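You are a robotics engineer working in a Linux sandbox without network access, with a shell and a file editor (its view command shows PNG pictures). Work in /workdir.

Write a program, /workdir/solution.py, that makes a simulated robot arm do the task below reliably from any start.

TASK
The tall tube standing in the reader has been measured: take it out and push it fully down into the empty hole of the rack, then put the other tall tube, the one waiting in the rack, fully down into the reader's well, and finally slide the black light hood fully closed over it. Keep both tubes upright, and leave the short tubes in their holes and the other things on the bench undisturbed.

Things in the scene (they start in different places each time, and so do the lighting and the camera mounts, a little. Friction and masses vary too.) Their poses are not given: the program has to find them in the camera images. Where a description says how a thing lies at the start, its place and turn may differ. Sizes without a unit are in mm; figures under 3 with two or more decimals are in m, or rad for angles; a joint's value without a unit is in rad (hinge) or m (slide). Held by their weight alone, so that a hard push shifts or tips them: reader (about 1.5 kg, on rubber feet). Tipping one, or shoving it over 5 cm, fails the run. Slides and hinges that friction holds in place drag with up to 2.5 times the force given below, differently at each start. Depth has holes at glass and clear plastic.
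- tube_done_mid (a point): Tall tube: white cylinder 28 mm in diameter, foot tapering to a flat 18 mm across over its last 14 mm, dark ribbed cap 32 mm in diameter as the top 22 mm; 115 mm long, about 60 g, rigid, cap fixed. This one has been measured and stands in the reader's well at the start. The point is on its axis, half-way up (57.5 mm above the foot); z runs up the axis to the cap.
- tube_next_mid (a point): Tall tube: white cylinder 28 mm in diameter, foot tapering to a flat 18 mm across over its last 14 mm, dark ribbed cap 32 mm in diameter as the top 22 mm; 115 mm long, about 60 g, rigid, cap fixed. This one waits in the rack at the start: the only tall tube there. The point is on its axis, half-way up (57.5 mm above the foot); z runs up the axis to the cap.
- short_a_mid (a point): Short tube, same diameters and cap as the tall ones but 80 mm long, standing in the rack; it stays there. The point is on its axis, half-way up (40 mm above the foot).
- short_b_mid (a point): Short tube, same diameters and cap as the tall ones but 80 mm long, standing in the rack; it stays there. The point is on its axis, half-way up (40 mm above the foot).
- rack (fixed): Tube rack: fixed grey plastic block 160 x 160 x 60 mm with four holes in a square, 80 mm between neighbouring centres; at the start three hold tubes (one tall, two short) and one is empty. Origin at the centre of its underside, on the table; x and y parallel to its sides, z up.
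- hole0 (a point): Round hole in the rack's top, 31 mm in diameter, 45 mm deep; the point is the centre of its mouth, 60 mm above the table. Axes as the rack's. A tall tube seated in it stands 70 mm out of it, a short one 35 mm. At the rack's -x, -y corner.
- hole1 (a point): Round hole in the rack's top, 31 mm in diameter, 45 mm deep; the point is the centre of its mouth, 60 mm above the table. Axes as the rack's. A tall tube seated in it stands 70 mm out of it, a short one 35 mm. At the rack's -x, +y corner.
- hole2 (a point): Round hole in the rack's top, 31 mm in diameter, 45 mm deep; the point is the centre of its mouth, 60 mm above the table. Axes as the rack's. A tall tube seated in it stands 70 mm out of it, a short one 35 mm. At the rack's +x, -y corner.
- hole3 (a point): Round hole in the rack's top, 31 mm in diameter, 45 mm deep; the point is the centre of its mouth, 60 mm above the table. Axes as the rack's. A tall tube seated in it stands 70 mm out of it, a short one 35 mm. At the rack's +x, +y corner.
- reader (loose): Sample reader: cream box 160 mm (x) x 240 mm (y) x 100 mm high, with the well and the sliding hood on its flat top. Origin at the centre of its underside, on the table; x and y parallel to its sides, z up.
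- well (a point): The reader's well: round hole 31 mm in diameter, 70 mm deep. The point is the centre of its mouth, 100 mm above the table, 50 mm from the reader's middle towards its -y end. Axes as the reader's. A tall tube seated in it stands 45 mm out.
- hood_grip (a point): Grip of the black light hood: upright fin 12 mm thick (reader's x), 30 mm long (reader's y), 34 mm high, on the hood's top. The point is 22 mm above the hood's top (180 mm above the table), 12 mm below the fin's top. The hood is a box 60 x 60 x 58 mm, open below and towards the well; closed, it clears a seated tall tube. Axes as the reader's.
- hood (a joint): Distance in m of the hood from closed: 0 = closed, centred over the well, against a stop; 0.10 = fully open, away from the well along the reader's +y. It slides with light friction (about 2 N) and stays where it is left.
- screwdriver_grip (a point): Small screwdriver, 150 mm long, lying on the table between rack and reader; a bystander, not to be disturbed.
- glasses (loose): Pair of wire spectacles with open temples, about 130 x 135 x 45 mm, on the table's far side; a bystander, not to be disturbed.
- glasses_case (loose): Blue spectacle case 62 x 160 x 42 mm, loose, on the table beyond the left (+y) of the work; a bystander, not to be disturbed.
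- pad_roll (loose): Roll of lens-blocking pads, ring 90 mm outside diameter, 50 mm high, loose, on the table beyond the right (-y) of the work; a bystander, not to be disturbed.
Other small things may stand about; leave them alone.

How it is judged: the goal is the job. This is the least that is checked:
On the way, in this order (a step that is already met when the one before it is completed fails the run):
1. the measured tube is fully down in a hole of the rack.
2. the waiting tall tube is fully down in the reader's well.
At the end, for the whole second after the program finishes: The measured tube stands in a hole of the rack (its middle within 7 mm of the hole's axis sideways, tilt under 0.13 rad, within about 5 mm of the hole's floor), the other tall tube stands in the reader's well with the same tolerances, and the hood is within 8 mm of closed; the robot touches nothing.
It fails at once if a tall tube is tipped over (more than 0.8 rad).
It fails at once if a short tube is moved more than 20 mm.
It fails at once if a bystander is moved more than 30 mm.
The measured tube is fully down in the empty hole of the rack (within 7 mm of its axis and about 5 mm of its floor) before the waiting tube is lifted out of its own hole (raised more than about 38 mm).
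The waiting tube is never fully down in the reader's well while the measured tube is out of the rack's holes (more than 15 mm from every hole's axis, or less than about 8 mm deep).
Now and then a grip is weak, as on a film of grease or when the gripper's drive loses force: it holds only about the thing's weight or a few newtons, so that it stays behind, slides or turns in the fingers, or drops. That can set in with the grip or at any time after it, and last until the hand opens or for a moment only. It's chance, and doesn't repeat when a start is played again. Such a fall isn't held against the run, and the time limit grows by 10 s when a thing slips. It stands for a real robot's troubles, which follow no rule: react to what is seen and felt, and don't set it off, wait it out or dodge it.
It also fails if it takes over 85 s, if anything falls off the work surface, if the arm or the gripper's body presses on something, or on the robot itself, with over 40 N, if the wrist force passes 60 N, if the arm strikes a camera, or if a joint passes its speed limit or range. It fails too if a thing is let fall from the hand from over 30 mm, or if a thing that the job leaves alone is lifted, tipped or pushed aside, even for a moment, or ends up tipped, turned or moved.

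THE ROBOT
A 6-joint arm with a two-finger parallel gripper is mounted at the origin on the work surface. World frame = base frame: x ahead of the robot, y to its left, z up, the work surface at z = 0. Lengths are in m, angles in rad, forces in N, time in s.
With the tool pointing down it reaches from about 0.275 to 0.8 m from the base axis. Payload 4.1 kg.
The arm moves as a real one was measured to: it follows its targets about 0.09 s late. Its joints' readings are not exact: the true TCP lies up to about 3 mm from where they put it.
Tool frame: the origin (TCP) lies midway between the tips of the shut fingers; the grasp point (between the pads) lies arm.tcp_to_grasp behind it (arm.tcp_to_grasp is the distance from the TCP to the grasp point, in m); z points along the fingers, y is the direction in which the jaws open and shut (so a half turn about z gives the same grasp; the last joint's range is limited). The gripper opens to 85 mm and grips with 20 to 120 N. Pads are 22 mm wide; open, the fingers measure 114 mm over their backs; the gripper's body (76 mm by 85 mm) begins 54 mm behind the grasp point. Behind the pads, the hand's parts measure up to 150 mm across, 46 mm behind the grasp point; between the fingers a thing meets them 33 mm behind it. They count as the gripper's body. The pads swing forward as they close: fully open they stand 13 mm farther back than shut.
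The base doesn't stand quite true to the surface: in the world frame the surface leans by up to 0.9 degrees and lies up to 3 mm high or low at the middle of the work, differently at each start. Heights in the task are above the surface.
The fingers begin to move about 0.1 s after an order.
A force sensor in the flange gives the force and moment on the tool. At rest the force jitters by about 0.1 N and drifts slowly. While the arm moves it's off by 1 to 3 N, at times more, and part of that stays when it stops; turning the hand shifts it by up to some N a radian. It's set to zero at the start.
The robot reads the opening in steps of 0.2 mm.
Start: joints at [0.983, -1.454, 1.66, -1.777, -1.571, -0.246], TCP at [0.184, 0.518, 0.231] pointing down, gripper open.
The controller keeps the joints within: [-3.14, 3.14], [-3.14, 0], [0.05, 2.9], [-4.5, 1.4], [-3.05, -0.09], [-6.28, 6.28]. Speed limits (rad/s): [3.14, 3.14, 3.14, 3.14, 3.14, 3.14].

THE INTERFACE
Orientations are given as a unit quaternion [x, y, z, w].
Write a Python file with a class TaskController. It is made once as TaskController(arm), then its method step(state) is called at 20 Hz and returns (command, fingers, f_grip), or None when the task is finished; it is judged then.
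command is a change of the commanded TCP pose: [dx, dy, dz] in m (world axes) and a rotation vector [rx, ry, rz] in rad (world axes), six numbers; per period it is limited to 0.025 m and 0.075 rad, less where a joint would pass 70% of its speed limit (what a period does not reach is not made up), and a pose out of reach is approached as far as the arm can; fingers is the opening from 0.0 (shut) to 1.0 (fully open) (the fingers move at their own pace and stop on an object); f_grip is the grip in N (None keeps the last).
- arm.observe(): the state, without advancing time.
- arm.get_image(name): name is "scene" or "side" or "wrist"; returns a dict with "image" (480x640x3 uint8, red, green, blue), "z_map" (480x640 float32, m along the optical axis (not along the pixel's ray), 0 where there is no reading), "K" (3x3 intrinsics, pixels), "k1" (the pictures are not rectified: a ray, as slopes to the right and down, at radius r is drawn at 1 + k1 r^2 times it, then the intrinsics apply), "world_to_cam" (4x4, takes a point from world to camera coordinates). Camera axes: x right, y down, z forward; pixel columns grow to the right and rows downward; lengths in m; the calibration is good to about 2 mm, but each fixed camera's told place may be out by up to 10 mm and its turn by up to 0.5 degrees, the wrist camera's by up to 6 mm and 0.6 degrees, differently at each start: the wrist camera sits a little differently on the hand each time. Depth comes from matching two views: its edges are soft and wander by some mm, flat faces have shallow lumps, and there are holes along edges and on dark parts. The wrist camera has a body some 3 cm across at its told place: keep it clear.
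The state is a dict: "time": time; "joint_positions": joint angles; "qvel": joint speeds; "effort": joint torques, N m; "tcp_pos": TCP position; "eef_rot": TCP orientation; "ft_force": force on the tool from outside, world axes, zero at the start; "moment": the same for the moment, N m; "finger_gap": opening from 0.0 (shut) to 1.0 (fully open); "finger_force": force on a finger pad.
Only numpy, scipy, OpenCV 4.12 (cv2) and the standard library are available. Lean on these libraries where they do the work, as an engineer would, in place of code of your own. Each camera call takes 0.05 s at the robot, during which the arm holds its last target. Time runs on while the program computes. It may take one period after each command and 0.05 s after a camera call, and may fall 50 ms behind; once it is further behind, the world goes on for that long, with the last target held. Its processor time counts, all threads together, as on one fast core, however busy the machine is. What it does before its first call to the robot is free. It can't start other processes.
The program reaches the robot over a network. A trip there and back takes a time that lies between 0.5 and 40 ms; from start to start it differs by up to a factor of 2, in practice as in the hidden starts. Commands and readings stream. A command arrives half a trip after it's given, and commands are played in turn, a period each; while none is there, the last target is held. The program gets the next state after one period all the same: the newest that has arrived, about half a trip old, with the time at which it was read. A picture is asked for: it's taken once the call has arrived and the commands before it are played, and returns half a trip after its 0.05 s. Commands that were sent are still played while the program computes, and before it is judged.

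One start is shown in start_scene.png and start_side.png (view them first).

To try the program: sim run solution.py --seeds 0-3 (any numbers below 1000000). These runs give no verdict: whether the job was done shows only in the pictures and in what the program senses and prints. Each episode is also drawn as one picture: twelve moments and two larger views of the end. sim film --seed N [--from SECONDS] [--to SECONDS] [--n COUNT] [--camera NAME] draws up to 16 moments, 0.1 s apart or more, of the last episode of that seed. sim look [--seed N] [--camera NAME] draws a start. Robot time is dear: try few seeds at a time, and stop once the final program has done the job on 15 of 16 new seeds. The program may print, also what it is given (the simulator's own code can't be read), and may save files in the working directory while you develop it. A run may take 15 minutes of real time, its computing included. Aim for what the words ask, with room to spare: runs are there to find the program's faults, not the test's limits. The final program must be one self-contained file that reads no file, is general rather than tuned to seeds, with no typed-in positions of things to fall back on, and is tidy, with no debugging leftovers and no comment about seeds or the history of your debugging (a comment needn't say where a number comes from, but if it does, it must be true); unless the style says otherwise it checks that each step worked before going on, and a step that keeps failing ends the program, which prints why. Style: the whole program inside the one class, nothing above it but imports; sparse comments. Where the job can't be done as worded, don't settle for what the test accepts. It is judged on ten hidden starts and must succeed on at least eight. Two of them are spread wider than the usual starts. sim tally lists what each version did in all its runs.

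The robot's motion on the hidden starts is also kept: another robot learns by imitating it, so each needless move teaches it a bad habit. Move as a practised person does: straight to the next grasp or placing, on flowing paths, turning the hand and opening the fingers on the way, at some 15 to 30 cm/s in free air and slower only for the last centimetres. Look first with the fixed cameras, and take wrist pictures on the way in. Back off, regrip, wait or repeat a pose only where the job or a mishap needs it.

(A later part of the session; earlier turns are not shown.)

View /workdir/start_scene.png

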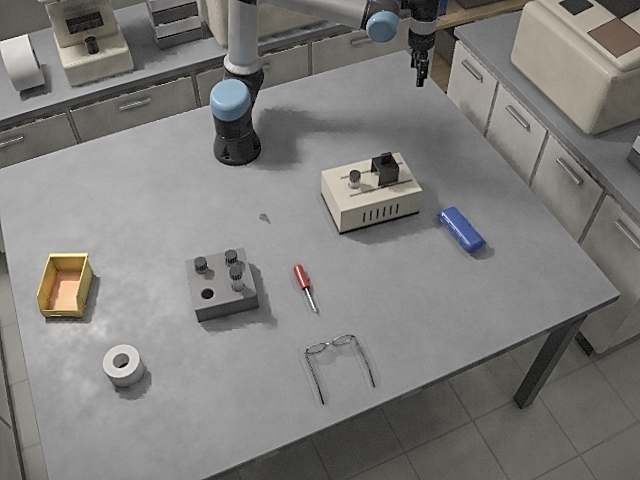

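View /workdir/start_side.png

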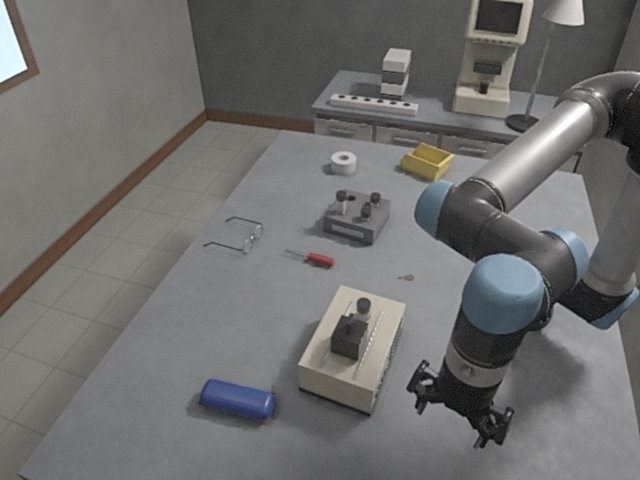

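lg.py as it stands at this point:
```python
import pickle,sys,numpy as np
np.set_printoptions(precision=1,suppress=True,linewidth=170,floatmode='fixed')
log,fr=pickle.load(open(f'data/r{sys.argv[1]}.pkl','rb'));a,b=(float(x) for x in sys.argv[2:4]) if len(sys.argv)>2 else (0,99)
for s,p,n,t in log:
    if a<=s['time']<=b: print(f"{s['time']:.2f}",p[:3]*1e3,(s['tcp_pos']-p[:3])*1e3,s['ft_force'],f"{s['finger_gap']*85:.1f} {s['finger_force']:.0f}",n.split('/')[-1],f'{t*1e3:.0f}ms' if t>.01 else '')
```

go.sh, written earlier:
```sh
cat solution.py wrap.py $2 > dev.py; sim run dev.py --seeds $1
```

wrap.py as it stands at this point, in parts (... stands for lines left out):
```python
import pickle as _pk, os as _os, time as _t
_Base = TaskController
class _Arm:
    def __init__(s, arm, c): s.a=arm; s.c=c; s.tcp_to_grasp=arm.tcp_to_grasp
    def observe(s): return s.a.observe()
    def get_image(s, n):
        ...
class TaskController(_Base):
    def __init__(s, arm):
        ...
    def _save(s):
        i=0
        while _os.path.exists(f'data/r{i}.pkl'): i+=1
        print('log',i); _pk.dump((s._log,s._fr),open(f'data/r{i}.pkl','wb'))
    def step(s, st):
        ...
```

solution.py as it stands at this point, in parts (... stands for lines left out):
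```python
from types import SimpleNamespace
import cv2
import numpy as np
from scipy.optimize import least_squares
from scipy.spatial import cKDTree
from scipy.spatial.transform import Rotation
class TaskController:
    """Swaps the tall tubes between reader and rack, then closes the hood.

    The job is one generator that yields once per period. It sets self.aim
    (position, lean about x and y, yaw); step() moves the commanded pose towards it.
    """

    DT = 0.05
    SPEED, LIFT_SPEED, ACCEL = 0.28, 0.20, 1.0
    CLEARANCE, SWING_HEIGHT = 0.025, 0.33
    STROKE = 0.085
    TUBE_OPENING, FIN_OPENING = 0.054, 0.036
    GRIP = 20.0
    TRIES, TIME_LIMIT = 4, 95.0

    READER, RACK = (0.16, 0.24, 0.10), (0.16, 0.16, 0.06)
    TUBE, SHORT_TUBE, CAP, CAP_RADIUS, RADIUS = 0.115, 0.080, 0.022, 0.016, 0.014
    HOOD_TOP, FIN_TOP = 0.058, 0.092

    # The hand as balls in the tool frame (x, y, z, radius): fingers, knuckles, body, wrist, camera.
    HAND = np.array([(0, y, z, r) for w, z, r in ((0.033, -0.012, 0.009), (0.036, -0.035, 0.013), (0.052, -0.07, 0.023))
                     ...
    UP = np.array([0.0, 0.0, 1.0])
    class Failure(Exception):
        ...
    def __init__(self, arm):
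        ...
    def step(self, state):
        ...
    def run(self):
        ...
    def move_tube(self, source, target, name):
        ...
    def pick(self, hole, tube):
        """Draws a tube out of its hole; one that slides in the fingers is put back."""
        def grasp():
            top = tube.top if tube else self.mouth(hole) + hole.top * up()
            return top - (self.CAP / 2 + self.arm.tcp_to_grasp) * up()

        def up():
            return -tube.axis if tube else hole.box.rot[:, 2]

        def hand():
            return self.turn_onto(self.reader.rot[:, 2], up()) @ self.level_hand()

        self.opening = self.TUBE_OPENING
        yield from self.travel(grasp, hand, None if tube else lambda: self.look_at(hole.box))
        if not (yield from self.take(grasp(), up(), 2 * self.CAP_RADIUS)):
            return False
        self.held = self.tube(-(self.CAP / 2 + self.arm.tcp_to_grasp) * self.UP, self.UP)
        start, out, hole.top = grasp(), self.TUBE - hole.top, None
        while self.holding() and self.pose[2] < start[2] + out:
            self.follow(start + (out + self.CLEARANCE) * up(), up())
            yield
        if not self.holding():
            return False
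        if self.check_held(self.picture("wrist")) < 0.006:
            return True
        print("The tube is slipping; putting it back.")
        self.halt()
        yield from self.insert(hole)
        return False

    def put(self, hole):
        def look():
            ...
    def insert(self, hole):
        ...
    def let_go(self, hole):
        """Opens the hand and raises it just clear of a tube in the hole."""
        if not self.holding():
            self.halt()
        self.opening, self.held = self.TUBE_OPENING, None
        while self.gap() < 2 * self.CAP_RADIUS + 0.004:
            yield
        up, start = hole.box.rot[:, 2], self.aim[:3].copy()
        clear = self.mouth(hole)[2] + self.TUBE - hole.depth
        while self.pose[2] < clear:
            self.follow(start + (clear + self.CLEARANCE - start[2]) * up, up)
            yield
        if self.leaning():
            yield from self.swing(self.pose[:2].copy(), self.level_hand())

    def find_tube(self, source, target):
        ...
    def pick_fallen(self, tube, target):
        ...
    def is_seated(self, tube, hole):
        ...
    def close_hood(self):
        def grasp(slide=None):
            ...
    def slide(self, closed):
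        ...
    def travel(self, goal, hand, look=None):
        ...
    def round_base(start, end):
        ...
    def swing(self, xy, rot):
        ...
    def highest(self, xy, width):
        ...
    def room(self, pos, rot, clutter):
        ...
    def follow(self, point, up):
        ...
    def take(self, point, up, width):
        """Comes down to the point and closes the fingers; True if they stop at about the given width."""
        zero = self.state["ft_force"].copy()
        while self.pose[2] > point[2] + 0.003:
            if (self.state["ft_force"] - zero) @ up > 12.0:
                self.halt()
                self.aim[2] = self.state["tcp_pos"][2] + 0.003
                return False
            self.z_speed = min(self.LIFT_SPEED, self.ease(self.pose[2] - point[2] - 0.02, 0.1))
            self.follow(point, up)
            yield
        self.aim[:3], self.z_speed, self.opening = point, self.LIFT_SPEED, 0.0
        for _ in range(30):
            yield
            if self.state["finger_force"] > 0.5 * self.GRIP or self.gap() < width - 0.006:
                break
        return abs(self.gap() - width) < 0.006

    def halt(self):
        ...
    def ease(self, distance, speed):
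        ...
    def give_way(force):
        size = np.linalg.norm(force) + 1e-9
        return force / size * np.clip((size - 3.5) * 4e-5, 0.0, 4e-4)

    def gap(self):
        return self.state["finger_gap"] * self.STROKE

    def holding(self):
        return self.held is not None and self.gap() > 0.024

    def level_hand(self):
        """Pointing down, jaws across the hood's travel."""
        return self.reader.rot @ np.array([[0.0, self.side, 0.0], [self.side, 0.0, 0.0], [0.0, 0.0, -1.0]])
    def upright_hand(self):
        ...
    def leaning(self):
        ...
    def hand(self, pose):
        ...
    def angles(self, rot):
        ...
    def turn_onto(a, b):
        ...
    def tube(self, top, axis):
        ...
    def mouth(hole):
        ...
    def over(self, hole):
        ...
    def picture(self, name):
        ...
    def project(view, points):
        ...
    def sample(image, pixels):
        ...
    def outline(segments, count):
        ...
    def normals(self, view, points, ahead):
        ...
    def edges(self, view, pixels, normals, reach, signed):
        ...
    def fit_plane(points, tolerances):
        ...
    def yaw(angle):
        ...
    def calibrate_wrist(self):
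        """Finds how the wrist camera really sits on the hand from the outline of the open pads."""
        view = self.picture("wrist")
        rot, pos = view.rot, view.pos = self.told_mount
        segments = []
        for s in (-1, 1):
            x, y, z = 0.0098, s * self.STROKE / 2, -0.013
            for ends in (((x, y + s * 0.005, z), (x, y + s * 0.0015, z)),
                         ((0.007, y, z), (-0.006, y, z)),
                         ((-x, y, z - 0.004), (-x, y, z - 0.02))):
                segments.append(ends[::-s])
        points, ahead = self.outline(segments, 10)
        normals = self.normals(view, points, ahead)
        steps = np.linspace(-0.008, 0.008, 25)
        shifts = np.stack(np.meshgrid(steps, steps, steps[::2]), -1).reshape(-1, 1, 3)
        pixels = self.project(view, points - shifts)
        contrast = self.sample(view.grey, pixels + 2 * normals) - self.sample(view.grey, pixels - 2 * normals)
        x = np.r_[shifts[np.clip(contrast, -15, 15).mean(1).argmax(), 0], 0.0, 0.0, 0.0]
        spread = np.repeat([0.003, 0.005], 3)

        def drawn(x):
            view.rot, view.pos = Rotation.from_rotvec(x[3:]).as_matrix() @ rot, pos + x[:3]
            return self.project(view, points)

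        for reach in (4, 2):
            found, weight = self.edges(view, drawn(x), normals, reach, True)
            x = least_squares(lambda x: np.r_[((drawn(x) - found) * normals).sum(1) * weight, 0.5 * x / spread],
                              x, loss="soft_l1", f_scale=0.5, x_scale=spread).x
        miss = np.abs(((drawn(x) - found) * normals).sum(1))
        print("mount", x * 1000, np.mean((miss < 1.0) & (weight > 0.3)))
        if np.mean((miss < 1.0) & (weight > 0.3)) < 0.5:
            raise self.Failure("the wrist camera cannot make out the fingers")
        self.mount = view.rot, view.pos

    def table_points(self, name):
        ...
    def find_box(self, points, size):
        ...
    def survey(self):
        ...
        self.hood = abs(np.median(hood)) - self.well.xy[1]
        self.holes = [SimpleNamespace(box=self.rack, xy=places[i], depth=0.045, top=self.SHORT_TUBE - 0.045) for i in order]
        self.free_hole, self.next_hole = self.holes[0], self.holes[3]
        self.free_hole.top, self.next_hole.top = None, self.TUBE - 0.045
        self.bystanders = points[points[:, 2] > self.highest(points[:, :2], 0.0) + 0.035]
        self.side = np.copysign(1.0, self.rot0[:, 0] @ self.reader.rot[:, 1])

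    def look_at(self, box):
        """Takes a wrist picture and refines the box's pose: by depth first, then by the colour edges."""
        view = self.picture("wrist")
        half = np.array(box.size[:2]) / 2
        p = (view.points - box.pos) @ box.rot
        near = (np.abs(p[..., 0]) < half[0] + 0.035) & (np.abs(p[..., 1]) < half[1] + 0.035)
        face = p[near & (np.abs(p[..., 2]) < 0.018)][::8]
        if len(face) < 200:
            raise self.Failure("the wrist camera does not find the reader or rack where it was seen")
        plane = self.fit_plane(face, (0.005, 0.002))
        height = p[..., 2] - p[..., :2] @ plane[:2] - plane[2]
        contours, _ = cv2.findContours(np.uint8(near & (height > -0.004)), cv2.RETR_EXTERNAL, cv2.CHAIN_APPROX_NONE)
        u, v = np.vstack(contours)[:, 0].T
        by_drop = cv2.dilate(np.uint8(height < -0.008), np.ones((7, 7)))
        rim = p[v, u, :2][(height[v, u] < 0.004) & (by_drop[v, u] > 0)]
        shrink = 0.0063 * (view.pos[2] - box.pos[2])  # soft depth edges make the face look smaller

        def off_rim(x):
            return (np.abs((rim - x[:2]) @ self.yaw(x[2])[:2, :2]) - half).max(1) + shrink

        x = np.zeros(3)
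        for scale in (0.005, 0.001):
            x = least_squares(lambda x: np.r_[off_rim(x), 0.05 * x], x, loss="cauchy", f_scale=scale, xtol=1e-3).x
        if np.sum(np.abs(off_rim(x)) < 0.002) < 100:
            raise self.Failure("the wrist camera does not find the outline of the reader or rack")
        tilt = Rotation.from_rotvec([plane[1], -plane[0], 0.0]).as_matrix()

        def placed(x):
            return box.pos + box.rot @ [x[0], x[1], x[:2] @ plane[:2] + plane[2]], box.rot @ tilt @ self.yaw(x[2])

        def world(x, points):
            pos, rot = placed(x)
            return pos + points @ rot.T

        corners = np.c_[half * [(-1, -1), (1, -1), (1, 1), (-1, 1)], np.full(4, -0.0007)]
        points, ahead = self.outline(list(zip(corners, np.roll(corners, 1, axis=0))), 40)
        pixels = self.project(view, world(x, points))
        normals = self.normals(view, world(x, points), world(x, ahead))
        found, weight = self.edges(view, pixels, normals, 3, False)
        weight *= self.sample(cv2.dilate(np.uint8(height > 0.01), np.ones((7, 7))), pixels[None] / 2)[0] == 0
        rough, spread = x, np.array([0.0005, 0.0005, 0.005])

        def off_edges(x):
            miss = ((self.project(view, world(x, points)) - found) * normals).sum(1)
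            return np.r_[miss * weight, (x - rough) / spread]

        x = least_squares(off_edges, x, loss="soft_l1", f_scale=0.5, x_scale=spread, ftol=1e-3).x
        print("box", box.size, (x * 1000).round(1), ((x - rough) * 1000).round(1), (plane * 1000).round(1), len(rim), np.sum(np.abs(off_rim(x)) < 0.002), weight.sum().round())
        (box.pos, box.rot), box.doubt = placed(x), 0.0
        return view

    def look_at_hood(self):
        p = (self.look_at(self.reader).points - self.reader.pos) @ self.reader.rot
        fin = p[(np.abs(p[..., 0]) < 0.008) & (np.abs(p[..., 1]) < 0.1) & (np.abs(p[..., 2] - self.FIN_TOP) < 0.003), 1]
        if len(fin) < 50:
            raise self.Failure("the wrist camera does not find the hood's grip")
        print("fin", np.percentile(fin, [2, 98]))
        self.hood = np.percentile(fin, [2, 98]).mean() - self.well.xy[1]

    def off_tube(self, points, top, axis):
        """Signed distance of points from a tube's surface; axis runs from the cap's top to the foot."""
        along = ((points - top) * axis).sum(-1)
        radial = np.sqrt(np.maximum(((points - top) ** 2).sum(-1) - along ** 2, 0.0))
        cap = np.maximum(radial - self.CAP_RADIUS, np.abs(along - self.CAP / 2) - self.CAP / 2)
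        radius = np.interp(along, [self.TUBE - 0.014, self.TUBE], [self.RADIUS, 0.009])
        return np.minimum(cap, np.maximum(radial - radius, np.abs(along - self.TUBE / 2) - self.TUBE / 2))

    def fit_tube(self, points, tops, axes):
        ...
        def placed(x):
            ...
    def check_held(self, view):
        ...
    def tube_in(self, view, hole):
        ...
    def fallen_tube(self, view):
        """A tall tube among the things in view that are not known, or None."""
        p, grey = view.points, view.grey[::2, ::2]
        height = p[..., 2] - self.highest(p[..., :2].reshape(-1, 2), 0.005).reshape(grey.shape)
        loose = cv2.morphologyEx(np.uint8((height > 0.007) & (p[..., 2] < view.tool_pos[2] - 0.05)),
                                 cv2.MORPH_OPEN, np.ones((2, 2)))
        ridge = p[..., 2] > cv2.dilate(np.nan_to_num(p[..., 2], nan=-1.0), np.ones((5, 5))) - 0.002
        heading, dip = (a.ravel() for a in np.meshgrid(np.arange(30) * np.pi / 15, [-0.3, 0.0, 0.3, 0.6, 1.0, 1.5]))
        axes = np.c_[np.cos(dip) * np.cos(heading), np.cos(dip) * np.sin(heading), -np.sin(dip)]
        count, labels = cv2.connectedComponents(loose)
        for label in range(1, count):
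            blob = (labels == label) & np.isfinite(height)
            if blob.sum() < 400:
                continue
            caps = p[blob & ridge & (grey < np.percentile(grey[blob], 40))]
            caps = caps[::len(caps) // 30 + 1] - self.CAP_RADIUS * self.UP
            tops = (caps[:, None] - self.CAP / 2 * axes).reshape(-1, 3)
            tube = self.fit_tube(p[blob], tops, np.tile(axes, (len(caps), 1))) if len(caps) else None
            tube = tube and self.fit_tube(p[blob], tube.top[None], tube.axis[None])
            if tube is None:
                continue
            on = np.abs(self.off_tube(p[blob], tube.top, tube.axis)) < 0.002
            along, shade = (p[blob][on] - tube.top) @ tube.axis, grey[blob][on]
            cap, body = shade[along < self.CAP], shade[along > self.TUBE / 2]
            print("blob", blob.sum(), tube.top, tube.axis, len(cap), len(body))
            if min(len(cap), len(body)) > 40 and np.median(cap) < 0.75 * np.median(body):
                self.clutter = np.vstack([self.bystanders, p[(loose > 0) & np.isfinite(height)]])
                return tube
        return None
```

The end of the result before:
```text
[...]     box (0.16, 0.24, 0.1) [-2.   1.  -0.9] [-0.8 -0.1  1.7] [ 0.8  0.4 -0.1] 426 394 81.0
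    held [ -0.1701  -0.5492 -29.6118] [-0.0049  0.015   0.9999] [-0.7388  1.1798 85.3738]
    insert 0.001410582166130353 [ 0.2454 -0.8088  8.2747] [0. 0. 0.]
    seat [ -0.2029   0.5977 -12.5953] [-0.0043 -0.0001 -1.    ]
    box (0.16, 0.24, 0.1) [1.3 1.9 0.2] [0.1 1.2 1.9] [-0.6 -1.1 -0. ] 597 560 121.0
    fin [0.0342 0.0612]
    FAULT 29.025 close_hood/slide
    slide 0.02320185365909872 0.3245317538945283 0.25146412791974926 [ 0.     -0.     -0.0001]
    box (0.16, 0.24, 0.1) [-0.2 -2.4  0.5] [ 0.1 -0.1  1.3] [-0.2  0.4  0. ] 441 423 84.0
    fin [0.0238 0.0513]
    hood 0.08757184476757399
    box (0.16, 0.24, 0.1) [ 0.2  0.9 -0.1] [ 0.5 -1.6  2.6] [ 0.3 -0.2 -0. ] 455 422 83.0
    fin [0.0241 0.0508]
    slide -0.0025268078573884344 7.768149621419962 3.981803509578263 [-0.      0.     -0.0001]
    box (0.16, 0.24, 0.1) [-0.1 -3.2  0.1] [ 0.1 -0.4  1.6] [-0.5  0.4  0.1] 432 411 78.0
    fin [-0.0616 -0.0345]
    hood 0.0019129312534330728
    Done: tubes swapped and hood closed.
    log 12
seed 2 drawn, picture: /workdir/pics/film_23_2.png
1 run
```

```bash
cd /workdir; sim film --seed 2 --from 5.5 --to 21 --n 16 --camera side; python3 lg.py 12 2.6 7.5 | cut -c1-110 | awk 'NR%2'
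```

View /workdir/pics/film_23_2.png

```text
picture: /workdir/pics/part_0_2.png
2.62 [381.3 193.0 115.2] [-0.0 -0.0 -0.0] [-0.1  0.0  0.3] 35.9 0 take 
2.73 [381.3 193.0 122.7] [-0.0  0.0 -7.4] [0.1 0.4 0.6] 31.2 21 pick 
2.83 [381.3 192.9 140.2] [ -0.2   0.1 -21.3] [-1.0 -0.2 -2.3] 34.7 0 pick 
2.92 [381.2 192.7 160.2] [ -0.1   0.2 -28.4] [-0.6  1.3 -1.7] 36.1 0 pick 
3.02 [381.2 192.5 180.2] [  0.2   0.3 -29.1] [ 0.4 -0.6 -0.9] 36.1 0 pick 
3.12 [381.1 192.3 187.7] [  0.2   0.3 -16.5] [ 0.1 -0.2 -0.8] 32.4 0 insert 88ms
3.29 [381.1 192.3 187.7] [0.5 0.2 1.6] [ 0.6 -0.2  0.3] 7.8 0 let_go 
3.39 [381.1 192.3 187.7] [0.0 0.0 0.2] [ 0.6 -0.2 -0.0] 3.9 0 let_go 
3.49 [381.1 192.3 187.7] [ 0.0 -0.0  0.0] [ 0.4 -0.2 -0.2] 18.5 0 let_go 
3.59 [381.1 192.3 187.7] [ 0.0 -0.0 -0.0] [ 0.6 -0.3 -0.1] 33.4 0 let_go 
3.76 [380.1 193.4 180.2] [ 1.0 -1.2  7.5] [0.4 0.1 0.5] 53.9 0 take 
3.86 [380.1 193.7 162.9] [ 0.4 -0.4 21.1] [ 0.0 -0.6  2.6] 53.9 0 take 
3.96 [380.2 194.0 146.4] [ 0.3 -0.4 24.7] [0.7 0.2 1.1] 53.9 0 take 
4.06 [380.3 194.3 134.3] [-0.0 -0.4 19.4] [ 1.6 -0.0 -1.4] 53.9 0 take 
4.16 [380.3 194.5 124.3] [-0.1 -0.3 15.3] [-1.7  0.5  0.5] 53.9 0 take 
4.26 [380.4 194.7 116.0] [-0.1 -0.3 12.8] [ 1.4 -0.2  0.5] 53.9 0 take 
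4.36 [380.4 194.7 115.0] [-0.1 -0.2  4.3] [-0.6 -0.3 -0.7] 53.9 0 take 
4.46 [380.4 194.7 115.0] [-0.2 -0.1  0.4] [-0.1  0.4  0.2] 50.4 0 take 
4.56 [380.4 194.7 115.0] [-0.0 -0.0 -0.0] [0.1 0.2 0.5] 35.9 0 take 
4.66 [380.4 194.7 122.5] [ 0.0  0.0 -7.4] [0.5 0.3 0.8] 31.2 21 pick 
4.76 [380.3 194.5 140.0] [ -0.2   0.2 -21.4] [ 0.6  0.2 -2.2] 31.2 21 pick 
4.86 [380.2 194.1 160.0] [ -0.2   0.4 -28.5] [ 1.2  0.0 -3.2] 31.2 21 pick 
4.96 [380.1 193.7 180.0] [  0.1   0.5 -29.1] [-1.0 -0.2 -2.3] 31.4 15 pick 
5.06 [381.6 191.4 200.0] [ -1.4   2.5 -29.1] [-0.3 -0.2 -2.0] 31.4 14 travel 73ms
5.22 [389.5 181.4 220.0] [ -8.9  11.3 -26.7] [-0.7  1.0 -4.4] 31.4 14 travel 
5.33 [403.6 163.6 234.6] [-17.9  22.5 -23.6] [-0.1  1.8 -1.7] 31.4 14 travel 
5.42 [421.2 141.8 240.3] [-23.8  30.2 -11.9] [-1.4  2.4  0.0] 31.4 14 travel 
5.53 [438.7 119.9 240.3] [-25.0  31.8  -2.1] [-2.6  0.5  0.4] 31.4 14 travel 
5.62 [456.2  98.1 240.3] [-25.2  31.9   0.0] [-0.4  0.7 -0.1] 31.4 14 travel 
5.72 [473.7  76.2 240.3] [-25.3  31.8   0.0] [ 0.8 -0.3  0.3] 31.4 14 travel 
5.83 [491.2  54.4 240.3] [-25.3  31.8   0.0] [ 0.1  0.6 -1.0] 31.4 14 travel 
5.92 [508.7  32.5 240.3] [-25.3  31.8   0.0] [-1.2 -1.6  0.7] 34.9 0 travel 
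6.03 [526.3  10.7 240.3] [-25.3  31.8   0.1] [-0.3  0.9  1.1] 40.0 0 travel 
6.12 [543.8 -11.2 240.3] [-25.3  31.8   0.1] [0.0 0.3 0.2] 36.5 0 travel 
6.22 [552.5 -22.1 240.3] [-16.5  20.9   0.1] [-0.6  0.4 -0.2] 21.7 0 let_go 
6.33 [552.5 -22.1 240.3] [-2.3  2.8 -0.2] [ 1.8 -1.9 -0.3] 6.8 0 let_go 
6.42 [552.5 -22.1 240.3] [-0.1 -0.1 -0.3] [ 0.0  0.0 -0.2] 15.2 0 let_go 
6.53 [552.5 -22.1 240.3] [ 0.0 -0.1 -0.1] [-0.4  0.1 -0.1] 29.9 0 let_go 
6.70 [552.5 -22.1 247.8] [-0.0 -0.0 -7.5] [-0.2  0.3 -0.4] 53.7 0 swing 
6.80 [552.5 -22.1 265.3] [ -0.2   0.0 -21.4] [ 1.4  0.6 -1.9] 53.9 0 swing 
6.90 [552.5 -22.1 285.3] [ -0.2   0.0 -28.5] [-0.3 -0.3 -0.8] 53.9 0 swing 
7.00 [557.2 -27.9 305.3] [ -4.6   5.8 -29.1] [ 1.0 -0.1 -0.6] 53.9 0 swing 
7.10 [568.2 -41.5 321.8] [-13.1  16.5 -25.5] [-0.5  1.7  0.3] 53.9 0 swing 
7.20 [584.8 -62.2 329.5] [-21.5  27.1 -14.4] [-0.4  0.8  0.6] 53.9 0 swing 
7.30 [602.4 -84.0 330.0] [-24.8  31.4  -3.1] [0.3 0.7 2.1] 53.9 0 swing 
7.40 [ 620.0 -105.8  330.0] [-25.3  31.7   0.2] [-0.7  0.3  0.0] 53.9 0 swing 
7.50 [ 636.8 -126.6  330.0] [-24.5  30.7   0.2] [ 0.8  0.3 -0.4] 53.9 0 swing
```

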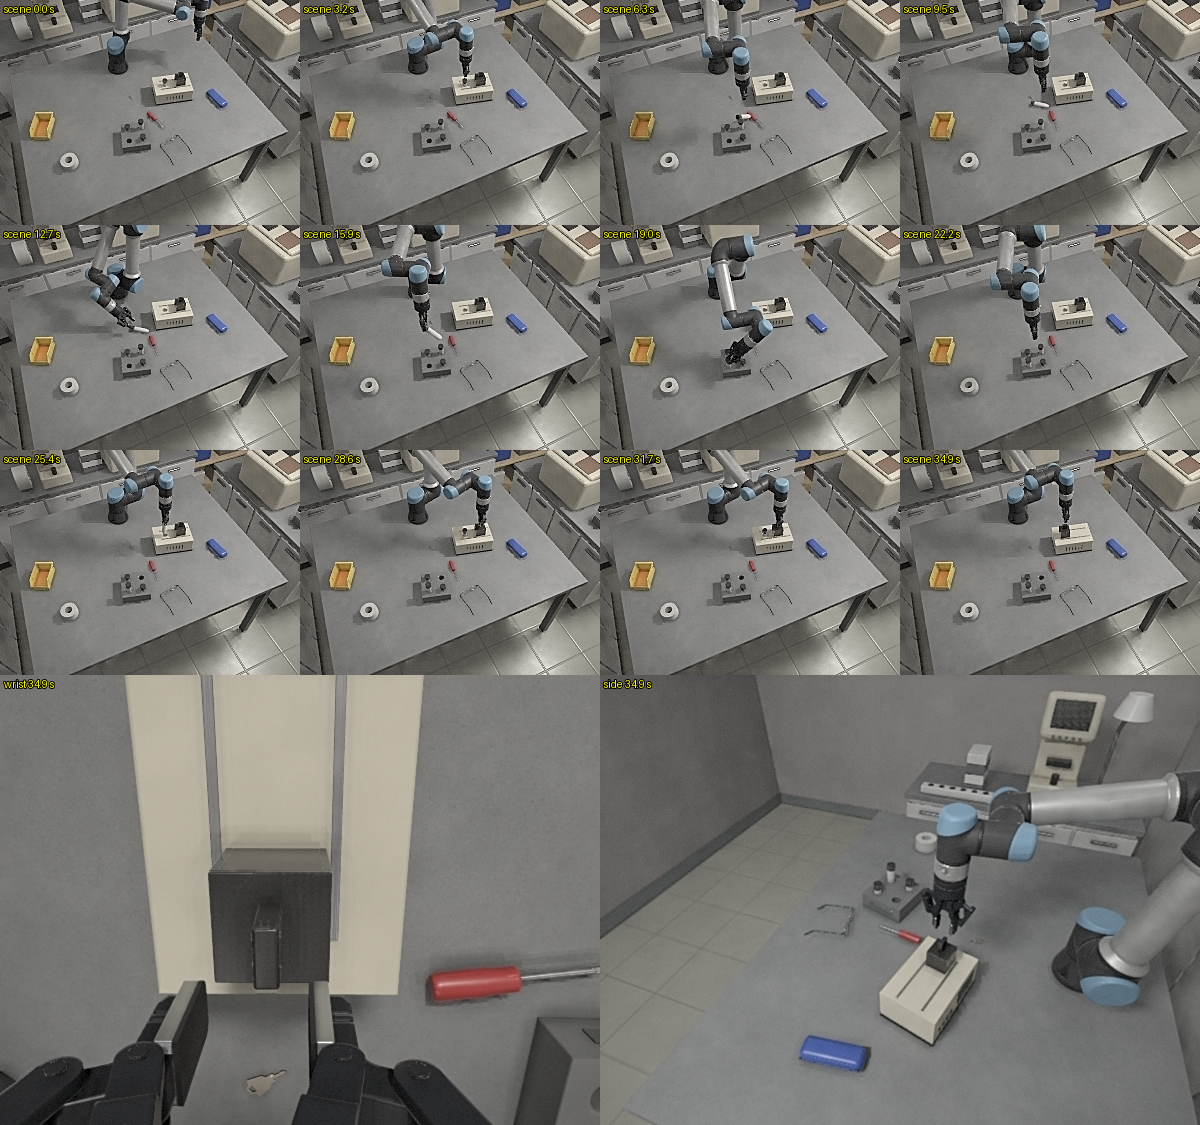

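```bash
cd /workdir; python3 - <<'E'
import pickle,numpy as np
for i in range(5,13):
    log,fr=pickle.load(open(f'data/r{i}.pkl','rb'))
    out=[];prev=None
    for s,p,n,t in log:
        k=round(s['finger_force']/3)*3
        if k!=prev: out.append(f"{s['time']:.1f}:{s['finger_force']:.0f}({n.split('/')[-1][:3]})");prev=k
    print(i,' '.join(out))
E
python3 lg.py 11 6.5 9.2 | cut -c1-110 | grep -E "insert|let_go" | tail -22
cat > t7.py <<'E'
import pickle,sys,time,numpy as np
src=open('solution.py').read().replace('len(cap), len(body))\n            if','len(cap), len(body), on.mean(), np.histogram(along,np.arange(0,.121,.02))[0], np.median(cap), np.median(body))\n            if')
exec(src)
np.set_printoptions(precision=3,suppress=True,linewidth=170)
log,fr=pickle.load(open(f'data/r12.pkl','rb'))
print([(i,round(f[1],1)) for i,f in enumerate(fr)])
class A:
    tcp_to_grasp=.0187;i=0
    def observe(s):return log[0][0]
    def get_image(s,n): return fr[s.i][2]
a=A();c=TaskController(a);c.calibrate_wrist();a.i=1;c.survey()
a.i=2;c.look_at(c.reader);a.i=7;c.look_at(c.rack);c.well.top=None
for a.i in(7,8,9): t=time.time();c.fallen_tube(c.picture('wrist'));print(time.time()-t)
E
python3 t7.py
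```

```text
5 0.0:0(tra) 4.6:21(pic) 8.5:23(let) 8.6:22(let) 8.6:0(let) 10.4:21(pic) 14.9:0(let) 16.7:24(sli) 18.1:0(clo)
6 0.0:0(tra) 4.5:21(pic) 8.9:0(let) 10.5:21(pic) 14.5:0(let) 16.4:24(sli) 17.7:0(clo)
7 0.0:0(tra) 3.3:21(pic) 7.4:0(let) 9.0:20(pic) 12.5:0(let) 14.4:23(sli) 15.8:0(clo)
8 0.0:0(tra) 2.5:22(pic) 6.4:0(let) 8.2:21(pic) 11.7:0(let) 13.5:24(sli) 15.0:0(clo)
9 0.0:0(tra) 4.5:21(pic) 9.6:0(let) 11.4:21(pic) 16.1:0(let) 18.0:24(sli) 19.4:0(clo)
10 0.0:0(tra) 3.2:21(pic) 6.5:0(let) 8.2:21(pic) 11.5:0(let) 13.3:23(sli) 14.8:0(clo)
11 0.0:0(tra) 3.8:21(pic) 4.1:13(pic) 6.8:10(tra) 8.1:11(ins) 8.7:20(let) 8.8:0(let) 10.4:21(pic) 14.6:0(let) 16.4:24(sli) 17.9:0(clo)
12 0.0:0(tra) 2.7:21(pic) 2.8:0(pic) 4.6:21(pic) 5.0:15(pic) 5.9:0(tra) 13.3:23(swi) 13.4:22(swi) 19.1:23(let) 19.3:0(let) 23.5:21(pic) 27.0:0(let) 28.9:24(sli) 29.2:0(sli) 31.6:24(sli) 33.0:0(clo)
7.97 [459.3 387.2 105.0] [-0.2 -0.1  3.8] [-0.3  0.3  0.0] 31.4 10 insert 
8.02 [459.3 387.3 104.5] [-0.2 -0.1  2.1] [-0.4  0.4 -0.2] 31.4 10 insert 
8.07 [459.3 387.3 104.0] [-0.1 -0.1  1.5] [-0.4  0.5  1.1] 31.4 10 insert 
8.12 [459.3 387.3 103.5] [-0.0 -0.0  1.4] [-0.9  0.6  1.1] 31.4 11 insert 
8.17 [459.3 387.3 103.0] [-0.0  0.0  1.4] [-1.0  0.5  0.9] 31.4 11 insert 
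8.22 [459.4 387.3 102.5] [0.0 0.0 1.4] [-0.6  0.2  1.3] 31.4 11 insert 
8.27 [459.4 387.3 102.0] [0.0 0.0 1.4] [-0.7 -0.0  1.6] 31.4 11 insert 
8.32 [459.4 387.3 101.5] [0.0 0.0 1.4] [-1.2  0.3  1.2] 31.4 11 insert 
8.37 [459.4 387.3 101.0] [0.0 0.0 1.4] [-0.1  0.2  0.9] 31.4 11 insert 
8.42 [459.4 387.3 100.5] [0.0 0.0 1.4] [-0.6  0.9  1.5] 31.4 11 insert 
8.47 [459.4 387.3 100.0] [0.0 0.0 1.4] [-0.3  0.7  1.3] 31.4 11 insert 
8.52 [459.4 387.3  99.5] [0.0 0.0 1.5] [-0.5  0.2  1.8] 31.4 11 insert 
8.57 [459.4 387.3  99.0] [0.0 0.0 1.5] [-0.6  0.3  2.0] 31.4 11 insert 
8.62 [459.4 387.3 100.0] [0.0 0.0 0.0] [-0.6  0.5  2.0] 31.4 12 let_go 
8.67 [459.4 387.3 100.0] [ 0.0  0.0 -0.5] [-0.8  0.3  6.0] 31.2 20 let_go 
8.72 [459.4 387.3 100.0] [-0.0  0.0 -0.3] [-0.3  0.2 -0.6] 31.2 20 let_go 
8.77 [459.4 387.3 100.0] [-0.0 -0.0 -0.1] [-0.5 -0.4  0.4] 35.9 0 let_go 
8.82 [459.4 387.3 102.5] [ 0.0  0.0 -2.5] [-0.3  0.3  0.4] 43.3 0 let_go 
8.87 [459.4 387.3 107.5] [-0.0 -0.0 -7.4] [-0.1  0.4 -0.5] 50.6 0 let_go 
8.92 [459.3 387.2 115.0] [ -0.1  -0.0 -13.9] [-0.2 -0.0 -1.3] 53.9 0 let_go 
8.97 [459.3 387.2 125.0] [ -0.1  -0.0 -20.7] [ 0.0  1.1 -1.6] 53.9 0 let_go 
9.02 [459.2 387.1 134.9] [ -0.1  -0.0 -25.1] [-0.2  1.2 -1.6] 53.9 0 let_go 
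[(0, 0.0), (1, 0.0), (2, 1.6), (3, 3.1), (4, 3.6), (5, 5.1), (6, 6.6), (7, 8.0), (8, 9.0), (9, 9.4), (10, 17.1), (11, 21.7), (12, 22.2), (13, 23.9), (14, 25.2), (15, 27.3), (16, 28.0), (17, 30.3), (18, 30.6), (19, 33.5)]
mount [ 4.004 -1.861  0.058  4.841  0.259 -2.457] 1.0
survey 0.6372709 0.7633799 [0.002 0.037 0.039 0.074] 62 -0.04684243033450737
box (0.16, 0.24, 0.1) [ 1.8 -8.5 42.4] [ 0.8 -1.2 -2.1] [ 0.2 10.9  0.5] 507 462 104.0
box (0.16, 0.16, 0.06) [ -7.1  -5.5 -13.1] [-0.6  0.3  6.9] [10.9 -0.2 -3.4] 382 366 126.0
0.09164929389953613
blob 797 [0.48  0.048 0.008] [ 0.999 -0.044  0.018] 130 111 0.6185696361355082 [111 136 150  77   0  14] 117.363785 114.77893
blob 1058 [ 0.366 -0.037  0.013] [ 0.611  0.791 -0.018] 188 489 0.9054820415879017 [161 165 159 160 171 136] 77.673065 197.89134
0.6095821857452393
blob 814 [0.472 0.055 0.008] [ 0.985 -0.17   0.009] 79 171 0.6474201474201474 [ 58 161 161 129   5  13] 108.99386 117.89831
blob 1042 [ 0.367 -0.037  0.013] [ 0.608  0.794 -0.016] 185 477 0.9059500959692899 [163 166 151 154 174 132] 82.32102 198.0415
0.6470377445220947
```

```bash
cd /workdir; python3 - <<'E'
import re
s=open('solution.py').read()
def rep(a,b):
    global s
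    assert s.count(a)==1,(a,s.count(a))
    s=s.replace(a,b)
def between(a,b,new):
    global s
    i=s.index(a);j=s.index(b,i);s=s[:i]+new+s[j:]
s=re.sub(r'\n *print\("(insert|seat|hood|slide|mount|survey|box|fin|held|held not seen|plan|blob)"[^\n]*','',s)
rep("TRIES, TIME_LIMIT = 4, 95.0","TRIES, TIME_LIMIT = 5, 95.0")
rep("0.28, 0.20, 1.0","0.27, 0.19, 1.0")
rep("one that slides in the fingers is put back.","one that is held weakly or slides is put back.")
rep('''        while self.holding() and self.pose[2] < start[2] + out:''','''        while self.firm() and self.pose[2] < start[2] + out:''')
rep('''        if not self.holding():
            return False
        if self.check_held(self.picture("wrist")) < 0.006:
            return True
        print("The tube is slipping; putting it back.")
''','''        if self.firm() and self.check_held(self.picture("wrist")) < 0.006:
            return True
        print("The grip does not hold; putting the tube back.")
''')
rep('''        for _ in range(30):
            yield
            if self.state["finger_force"] > 0.5 * self.GRIP or self.gap() < width - 0.006:
                break
''','''        for ticks in range(20):
            before = self.gap()
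            yield
            if self.firm() or self.gap() < width - 0.006 or (ticks > 6 and before - self.gap() < 3e-4):
                break
''')
rep('''    def holding(self):''','''    def firm(self):
        return self.state["finger_force"] > 0.8 * self.GRIP and (self.held is None or self.holding())

    def holding(self):''')
rep('''            if min(len(cap), len(body)) > 40 and np.median(cap) < 0.75 * np.median(body):''','''            if min(len(cap), len(body)) > 0.1 * len(shade) and np.median(cap) < 0.75 * np.median(body):''')
rep("shade[along > self.TUBE / 2]","shade[along > 0.08]")
rep('''        if np.mean((miss < 1.0) & (weight > 0.3)) < 0.5:
            raise self.Failure("the wrist camera cannot make out the fingers")
        self.mount = view.rot, view.pos
''','''        if np.mean((miss < 1.0) & (weight > 0.3)) > 0.6:
            self.mount = view.rot, view.pos
        else:
            print("The pads' outline is unclear; using the wrist camera's told mount.")
''')
rep('''    def look_at(self, box):
        """Takes a wrist picture and refines the box's pose: by depth first, then by the colour edges."""
        view = self.picture("wrist")
''','''    def look_at(self, box):
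        for _ in range(self.TRIES):
            view = self.picture("wrist")
            if self.refine(box, view):
                return view
        raise self.Failure(f"the wrist camera does not find the {'rack' if box is self.rack else 'reader'}")

    def refine(self, box, view):
        """Fits the box's top face in a wrist view: by depth first, then by the colour edges."""
''')
rep('''            raise self.Failure("the wrist camera does not find the reader or rack where it was seen")''','''            return False''')
rep('''            raise self.Failure("the wrist camera does not find the outline of the reader or rack")''','''            return False''')
rep('''placed(x), 0.0
        return view''','''placed(x), 0.0
        return True''')
between("    def look_at_hood(","    def off_tube(",'''    def look_at_hood(self):
        for _ in range(self.TRIES):
            p = (self.look_at(self.reader).points - self.reader.pos) @ self.reader.rot
            fin = p[(np.abs(p[..., 0]) < 0.008) & (np.abs(p[..., 1]) < 0.1) & (np.abs(p[..., 2] - self.FIN_TOP) < 0.003)]
            if len(fin) > 40:
                self.hood = np.percentile(fin[:, 1], [2, 98]).mean() - self.well.xy[1]
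                return
        raise self.Failure("the wrist camera does not find the hood's grip")

''')
open('solution.py','w').write(s)
E
cat >> wrap.py <<'E'
    def is_seated(s,tube,hole):
        r=super().is_seated(tube,hole);m=((tube.top+tube.foot)/2-s.mouth(hole))@hole.box.rot
        print(f"  t={s.state['time']:.1f} seat off {np.hypot(*m[:2])*1e3:.1f} up {(m[2]-s.TUBE/2+hole.depth)*1e3:.1f} tilt {np.arccos(-tube.axis@hole.box.rot[:,2]):.3f} {r}");return r
    def check_held(s,v):
        r=super().check_held(v)
        if r>.003: print(f"  t={s.state['time']:.1f} shift",r,s.held.top,s.held.axis)
        return r
    def look_at_hood(s):
        super().look_at_hood();print(f'  hood {s.hood*1e3:.1f}')
E
cat > f2.py <<'E'

_B2=TaskController
class TaskController(_B2):
    """dev only: believes the first tube sits 15 mm higher than it does, so it meets the floor at speed; drops the second"""
    def check_held(s,v):
        r=super().check_held(v);s._c=getattr(s,'_c',0)+1
        if s._c==2: s.held=s.tube(s.held.top-.015*s.held.axis,s.held.axis)
        return r
E
(cat f2.py; sed 's/_B2/_B3/g' fault.py; echo "FAULTS=[('move_tube/put/travel',2,20,4,40)]") > f3.py; bash go.sh 4 f3.py | cut -c1-200
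(cat fault.py; echo "FAULTS=[('move_tube/put/travel',1,10,1,33),('move_tube/put/travel',2,30,4,40)]") > f4.py;  bash go.sh 6 f4.py | cut -c1-200
```

```text
seed 4: ran (33.72 s, 0.07 s of it while the program computed)
  peaks (forces smoothed over 0.04 s; joint_speed as a share of its limit): {'wrist_N': 42.43, 'joint_speed': 0.35}
  printed:
      t=7.5 seat off 0.1 up -0.6 tilt 0.008 True
    FAULT 10.275 move_tube/put/travel
    The waiting tube is not in place yet.
      t=21.2 shift 0.003833611878248828 [-0.0084  0.0001 -0.012 ] [ 0.7974 -0.0303  0.6026]
      t=28.7 seat off 2.4 up -0.4 tilt 0.033 True
      hood 90.2
      hood 1.3
    Done: tubes swapped and hood closed.
    log 13
seed 4 drawn, picture: /workdir/pics/film_24_4.png
1 run
seed 6: ran (17.22 s)
  peaks (forces smoothed over 0.04 s; joint_speed as a share of its limit): {'wrist_N': 9.17, 'joint_speed': 0.35}
  printed:
    FAULT 4.35 move_tube/put/travel
      t=5.2 shift 0.015313966681467475 [ 0.001  -0.0002 -0.0145] [ 0.0028 -0.0016  1.    ]
      t=7.0 seat off 0.3 up 0.3 tilt 0.005 True
      t=12.1 seat off 0.5 up 0.2 tilt 0.007 True
      hood 92.6
      hood 1.7
    Done: tubes swapped and hood closed.
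    log 14
seed 6 drawn, picture: /workdir/pics/film_25_6.png
1 run
```

```bash
cd /workdir; python3 lg.py 13 6.0 7.3 | cut -c1-110;python3 lg.py 13 20.5 26 | cut -c1-110 | awk 'NR%2'; sim film --seed 4 --from 10.2 --to 28 --n 16 --camera scene
```

View /workdir/pics/film_24_4.png

```text
6.03 [ 569.7 -307.9  203.6] [-5.3  9.2 28.8] [ 0.1 -1.4  1.3] 31.2 21 insert 
6.08 [ 570.1 -306.4  191.7] [-3.7  2.5 32.8] [ 0.5 -0.8  1.3] 31.2 21 insert 
6.12 [ 568.8 -303.4  180.9] [-0.4 -3.5 33.4] [ 0.3 -1.9 -0.1] 31.2 21 insert 
6.17 [ 568.3 -302.6  171.1] [ 1.2 -4.6 31.3] [ 1.5 -0.5 -1.3] 31.2 21 insert 
6.22 [ 568.3 -302.7  162.4] [ 1.1 -3.1 28.4] [ 1.9  0.4 -0.5] 31.2 21 insert 
6.28 [ 568.3 -302.8  154.7] [ 0.6 -1.1 25.2] [-0.6 -0.1 -1.1] 31.2 21 insert 
6.33 [ 568.2 -302.8  148.1] [ 0.2 -0.1 22.2] [-0.4  0.3 -1.3] 31.2 21 insert 
6.38 [ 568.2 -302.9  142.6] [ 0.1  0.2 19.1] [ 0.5  0.1 -1.1] 31.2 21 insert 
6.42 [ 568.2 -302.9  138.2] [ 0.0  0.2 16.0] [ 0.2 -0.0 -2.2] 31.2 21 insert 
6.47 [ 568.1 -302.9  135.0] [-0.0  0.2 12.7] [ 0.1 -1.3 -1.4] 31.2 21 insert 
6.53 [ 568.1 -302.9  132.5] [-0.1  0.1  9.8] [ 1.1 -0.0 -0.8] 31.2 21 insert 
6.58 [ 568.1 -303.0  130.0] [-0.1  0.2  8.0] [ 0.6  0.4 -1.3] 31.2 21 insert 
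6.62 [ 568.1 -303.0  127.5] [-0.1  0.1  7.3] [ 0.6 -0.1 -0.4] 31.2 21 insert 
6.67 [ 568.1 -303.0  125.0] [-0.0  0.1  7.1] [ 0.8 -0.5 -0.2] 31.2 21 insert 
6.72 [ 568.1 -303.0  122.5] [-0.0  0.1  7.1] [ 0.3  0.5 -0.2] 31.2 21 insert 
6.78 [ 568.1 -303.0  120.0] [0.0 0.1 7.2] [ 0.1  0.2 -0.8] 31.2 21 insert 
6.83 [ 568.0 -303.1  115.0] [0.0 0.1 9.7] [0.5 0.3 0.1] 31.2 21 insert 
6.88 [ 568.0 -303.1  109.0] [ 0.0  0.1 13.2] [ 0.8  0.0 -0.4] 31.2 21 insert 
6.92 [ 568.0 -303.1  103.2] [ 0.2  0.0 15.7] [1.2 0.6 1.4] 31.2 21 insert 
6.97 [ 568.0 -303.2   98.5] [ 0.2  0.0 15.7] [ 1.8 -0.7  0.6] 31.2 21 insert 
7.03 [ 567.9 -303.2   94.9] [ 0.2  0.1 13.6] [0.6 0.1 0.2] 31.2 21 insert 
7.08 [ 567.9 -303.2   97.4] [0.0 0.1 5.6] [-4.0  3.3 37.4] 31.2 26 let_go 
7.12 [ 567.9 -303.2  101.3] [ 1.4 -1.1  0.0] [-1.4  1.5 47.3] 31.2 28 let_go 
7.17 [ 567.9 -303.2  103.0] [ 1.5 -1.4 -2.3] [-3.5  2.0 41.0] 31.2 27 let_go 
7.22 [ 567.9 -303.2  103.0] [ 0.7 -0.7 -2.0] [ 0.1 -0.3 -1.6] 34.7 0 let_go 
7.28 [ 567.9 -303.2  105.5] [ 0.1 -0.1 -3.9] [ 0.4 -0.1  0.4] 41.8 0 let_go 
20.54 [649.5 142.7 330.0] [-0.0 -0.0 -0.1] [ 6.3 -0.3  0.1] 31.0 22 swing 
20.64 [649.5 142.7 330.0] [-0.0 -0.0 -0.1] [6.0 1.0 1.0] 31.0 22 swing 
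20.74 [649.5 142.7 330.0] [-0.0 -0.0 -0.1] [5.7 0.5 0.7] 31.0 22 swing 
20.84 [649.5 142.7 330.0] [-0.0 -0.0 -0.1] [5.9 1.2 0.9] 31.0 22 swing 
20.94 [649.5 142.7 330.0] [-0.0 -0.0 -0.1] [5.0 0.8 0.4] 31.0 22 swing 
21.04 [649.5 142.7 330.0] [-0.0 -0.0 -0.1] [4.7 1.4 1.2] 31.0 22 swing 
21.14 [649.5 142.7 330.0] [-0.0 -0.0 -0.1] [5.3 1.5 1.5] 31.0 22 swing 
21.24 [649.6 142.8 327.5] [-0.1 -0.1  2.4] [5.6 1.5 1.6] 31.0 22 insert 85ms
21.41 [649.5 142.7 315.0] [ 0.0  0.0 14.1] [5.5 1.6 2.3] 31.0 22 insert 
21.51 [649.4 142.6 292.5] [ 0.2  0.1 28.6] [4.1 2.5 2.9] 31.0 22 insert 
21.61 [649.2 142.4 266.6] [ 0.5  0.1 36.6] [4.6 0.2 2.1] 31.0 22 insert 
21.71 [649.1 142.2 244.8] [ 0.4  0.2 33.2] [5.1 0.8 1.2] 31.0 22 insert 
21.81 [649.0 142.1 227.3] [ 0.2  0.2 27.0] [4.2 1.2 1.1] 31.0 22 insert 
21.91 [648.9 142.0 214.1] [ 0.1  0.1 20.8] [4.7 1.1 1.1] 31.0 22 insert 
22.01 [648.8 141.9 205.2] [ 0.1  0.1 14.4] [6.0 2.3 1.6] 31.0 22 insert 
22.11 [648.7 141.9 200.0] [-0.0  0.1  8.8] [5.4 1.8 0.7] 31.0 22 insert 
22.21 [648.7 141.9 195.0] [-0.0  0.0  7.2] [6.2 1.7 0.3] 31.0 22 insert 
22.31 [648.7 141.8 190.0] [0.0 0.0 7.1] [6.2 1.7 0.5] 31.0 22 insert 
22.41 [648.6 141.8 179.0] [ 0.0  0.1 13.1] [5.8 1.9 1.7] 31.0 22 insert 
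22.51 [648.6 141.7 167.0] [ 0.2  0.1 17.0] [6.0 1.7 1.7] 31.0 22 insert 
22.61 [648.5 141.6 155.0] [ 0.1  0.1 17.4] [6.6 1.7 0.6] 31.0 22 insert 
22.71 [648.4 141.5 143.9] [ 0.1  0.1 16.5] [5.6 0.5 2.2] 31.0 22 insert 
22.81 [648.3 141.5 136.9] [ 0.1  0.1 11.7] [4.1 1.6 1.9] 31.0 22 insert 
22.91 [648.3 141.4 134.8] [-0.0  0.1  4.9] [6.2 1.0 0.9] 31.0 22 insert 
23.01 [648.3 141.4 133.8] [-0.1  0.0  1.6] [5.4 1.7 0.9] 31.0 22 insert 
23.11 [648.3 141.4 132.8] [-0.0  0.0  1.3] [5.5 1.5 1.6] 31.0 22 insert 
23.21 [648.3 141.4 131.8] [-0.0  0.0  1.3] [5.3 1.7 1.7] 31.0 22 insert 
23.31 [648.3 141.4 130.8] [-0.0  0.0  1.4] [5.4 1.6 1.5] 31.0 22 insert 
23.41 [648.3 141.4 131.5] [0.1 0.1 0.0] [4.7 1.1 6.4] 31.0 22 let_go 
23.51 [648.3 141.4 131.5] [0.2 0.1 0.0] [4.8 1.4 5.5] 31.0 22 let_go 
23.61 [648.3 141.4 134.0] [ 0.0  0.0 -2.5] [5.4 1.2 1.9] 41.6 0 let_go 
23.71 [648.3 141.5 146.5] [ -0.1  -0.0 -14.2] [5.3 0.8 0.7] 53.7 0 let_go 
23.81 [648.4 141.5 165.5] [ -0.2  -0.0 -25.2] [5.6 0.1 0.4] 53.9 0 swing 
23.91 [648.4 141.5 184.5] [ -0.0  -0.0 -27.7] [6.7 0.9 0.0] 53.9 0 swing 
24.01 [648.4 141.5 203.5] [  0.1  -0.0 -27.6] [5.3 2.4 1.1] 53.9 0 swing 
24.11 [648.4 141.5 222.5] [  0.1  -0.0 -27.6] [6.7 2.0 1.0] 53.9 0 swing 
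24.21 [648.4 141.5 241.5] [  0.1  -0.0 -27.6] [5.8 1.5 0.6] 53.9 0 swing 
24.31 [648.4 141.5 260.5] [  0.1  -0.0 -27.6] [5.6 1.5 1.3] 53.9 0 swing 
24.41 [648.4 141.5 279.5] [  0.1  -0.0 -27.6] [5.8 1.4 0.4] 53.9 0 swing 
24.51 [648.4 141.5 298.5] [  0.1  -0.0 -27.6] [5.1 2.3 0.6] 53.9 0 swing 
24.61 [648.4 141.5 316.7] [  0.1  -0.0 -26.9] [ 5.4  2.7 -0.1] 53.9 0 swing 
24.71 [648.4 141.5 327.7] [  0.1  -0.1 -19.2] [5.8 2.9 1.2] 53.9 0 swing 
24.81 [648.4 141.5 330.0] [ 0.1 -0.1 -6.9] [5.8 0.5 3.2] 53.9 0 swing 
24.91 [648.4 141.5 330.0] [ 0.1 -0.0 -0.5] [5.3 0.4 1.1] 53.9 0 swing 
25.01 [648.4 141.5 330.0] [0.0 0.0 0.1] [ 5.6 -0.4  0.9] 53.9 0 swing 
25.11 [648.4 141.5 330.0] [0.0 0.0 0.0] [ 6.4 -0.4  0.7] 53.9 0 swing 
25.21 [648.4 141.5 330.0] [-0.0  0.0 -0.0] [6.7 1.6 0.8] 53.9 0 swing 
25.31 [648.4 141.5 330.0] [ 0.0  0.0 -0.0] [6.1 0.5 0.1] 53.9 0 swing 
25.41 [648.4 141.5 330.0] [ 0.0  0.0 -0.0] [ 6.0  0.9 -0.1] 53.9 0 swing 
25.51 [648.4 141.5 330.0] [ 0.0  0.0 -0.0] [ 5.6 -0.9 -0.4] 53.9 0 swing 
25.61 [648.4 141.5 330.0] [ 0.0  0.0 -0.0] [ 6.7 -0.2 -0.6] 53.9 0 swing 
25.71 [648.4 141.5 330.0] [ 0.0  0.0 -0.0] [ 6.5 -0.4 -0.9] 53.9 0 swing 
25.81 [648.4 141.5 330.0] [ 0.0  0.0 -0.0] [ 5.9 -0.6 -0.5] 53.9 0 swing 
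25.91 [648.4 141.5 330.0] [ 0.0  0.0 -0.0] [ 6.5 -0.7 -0.6] 53.9 0 swing 
picture: /workdir/pics/part_1_4.png
```

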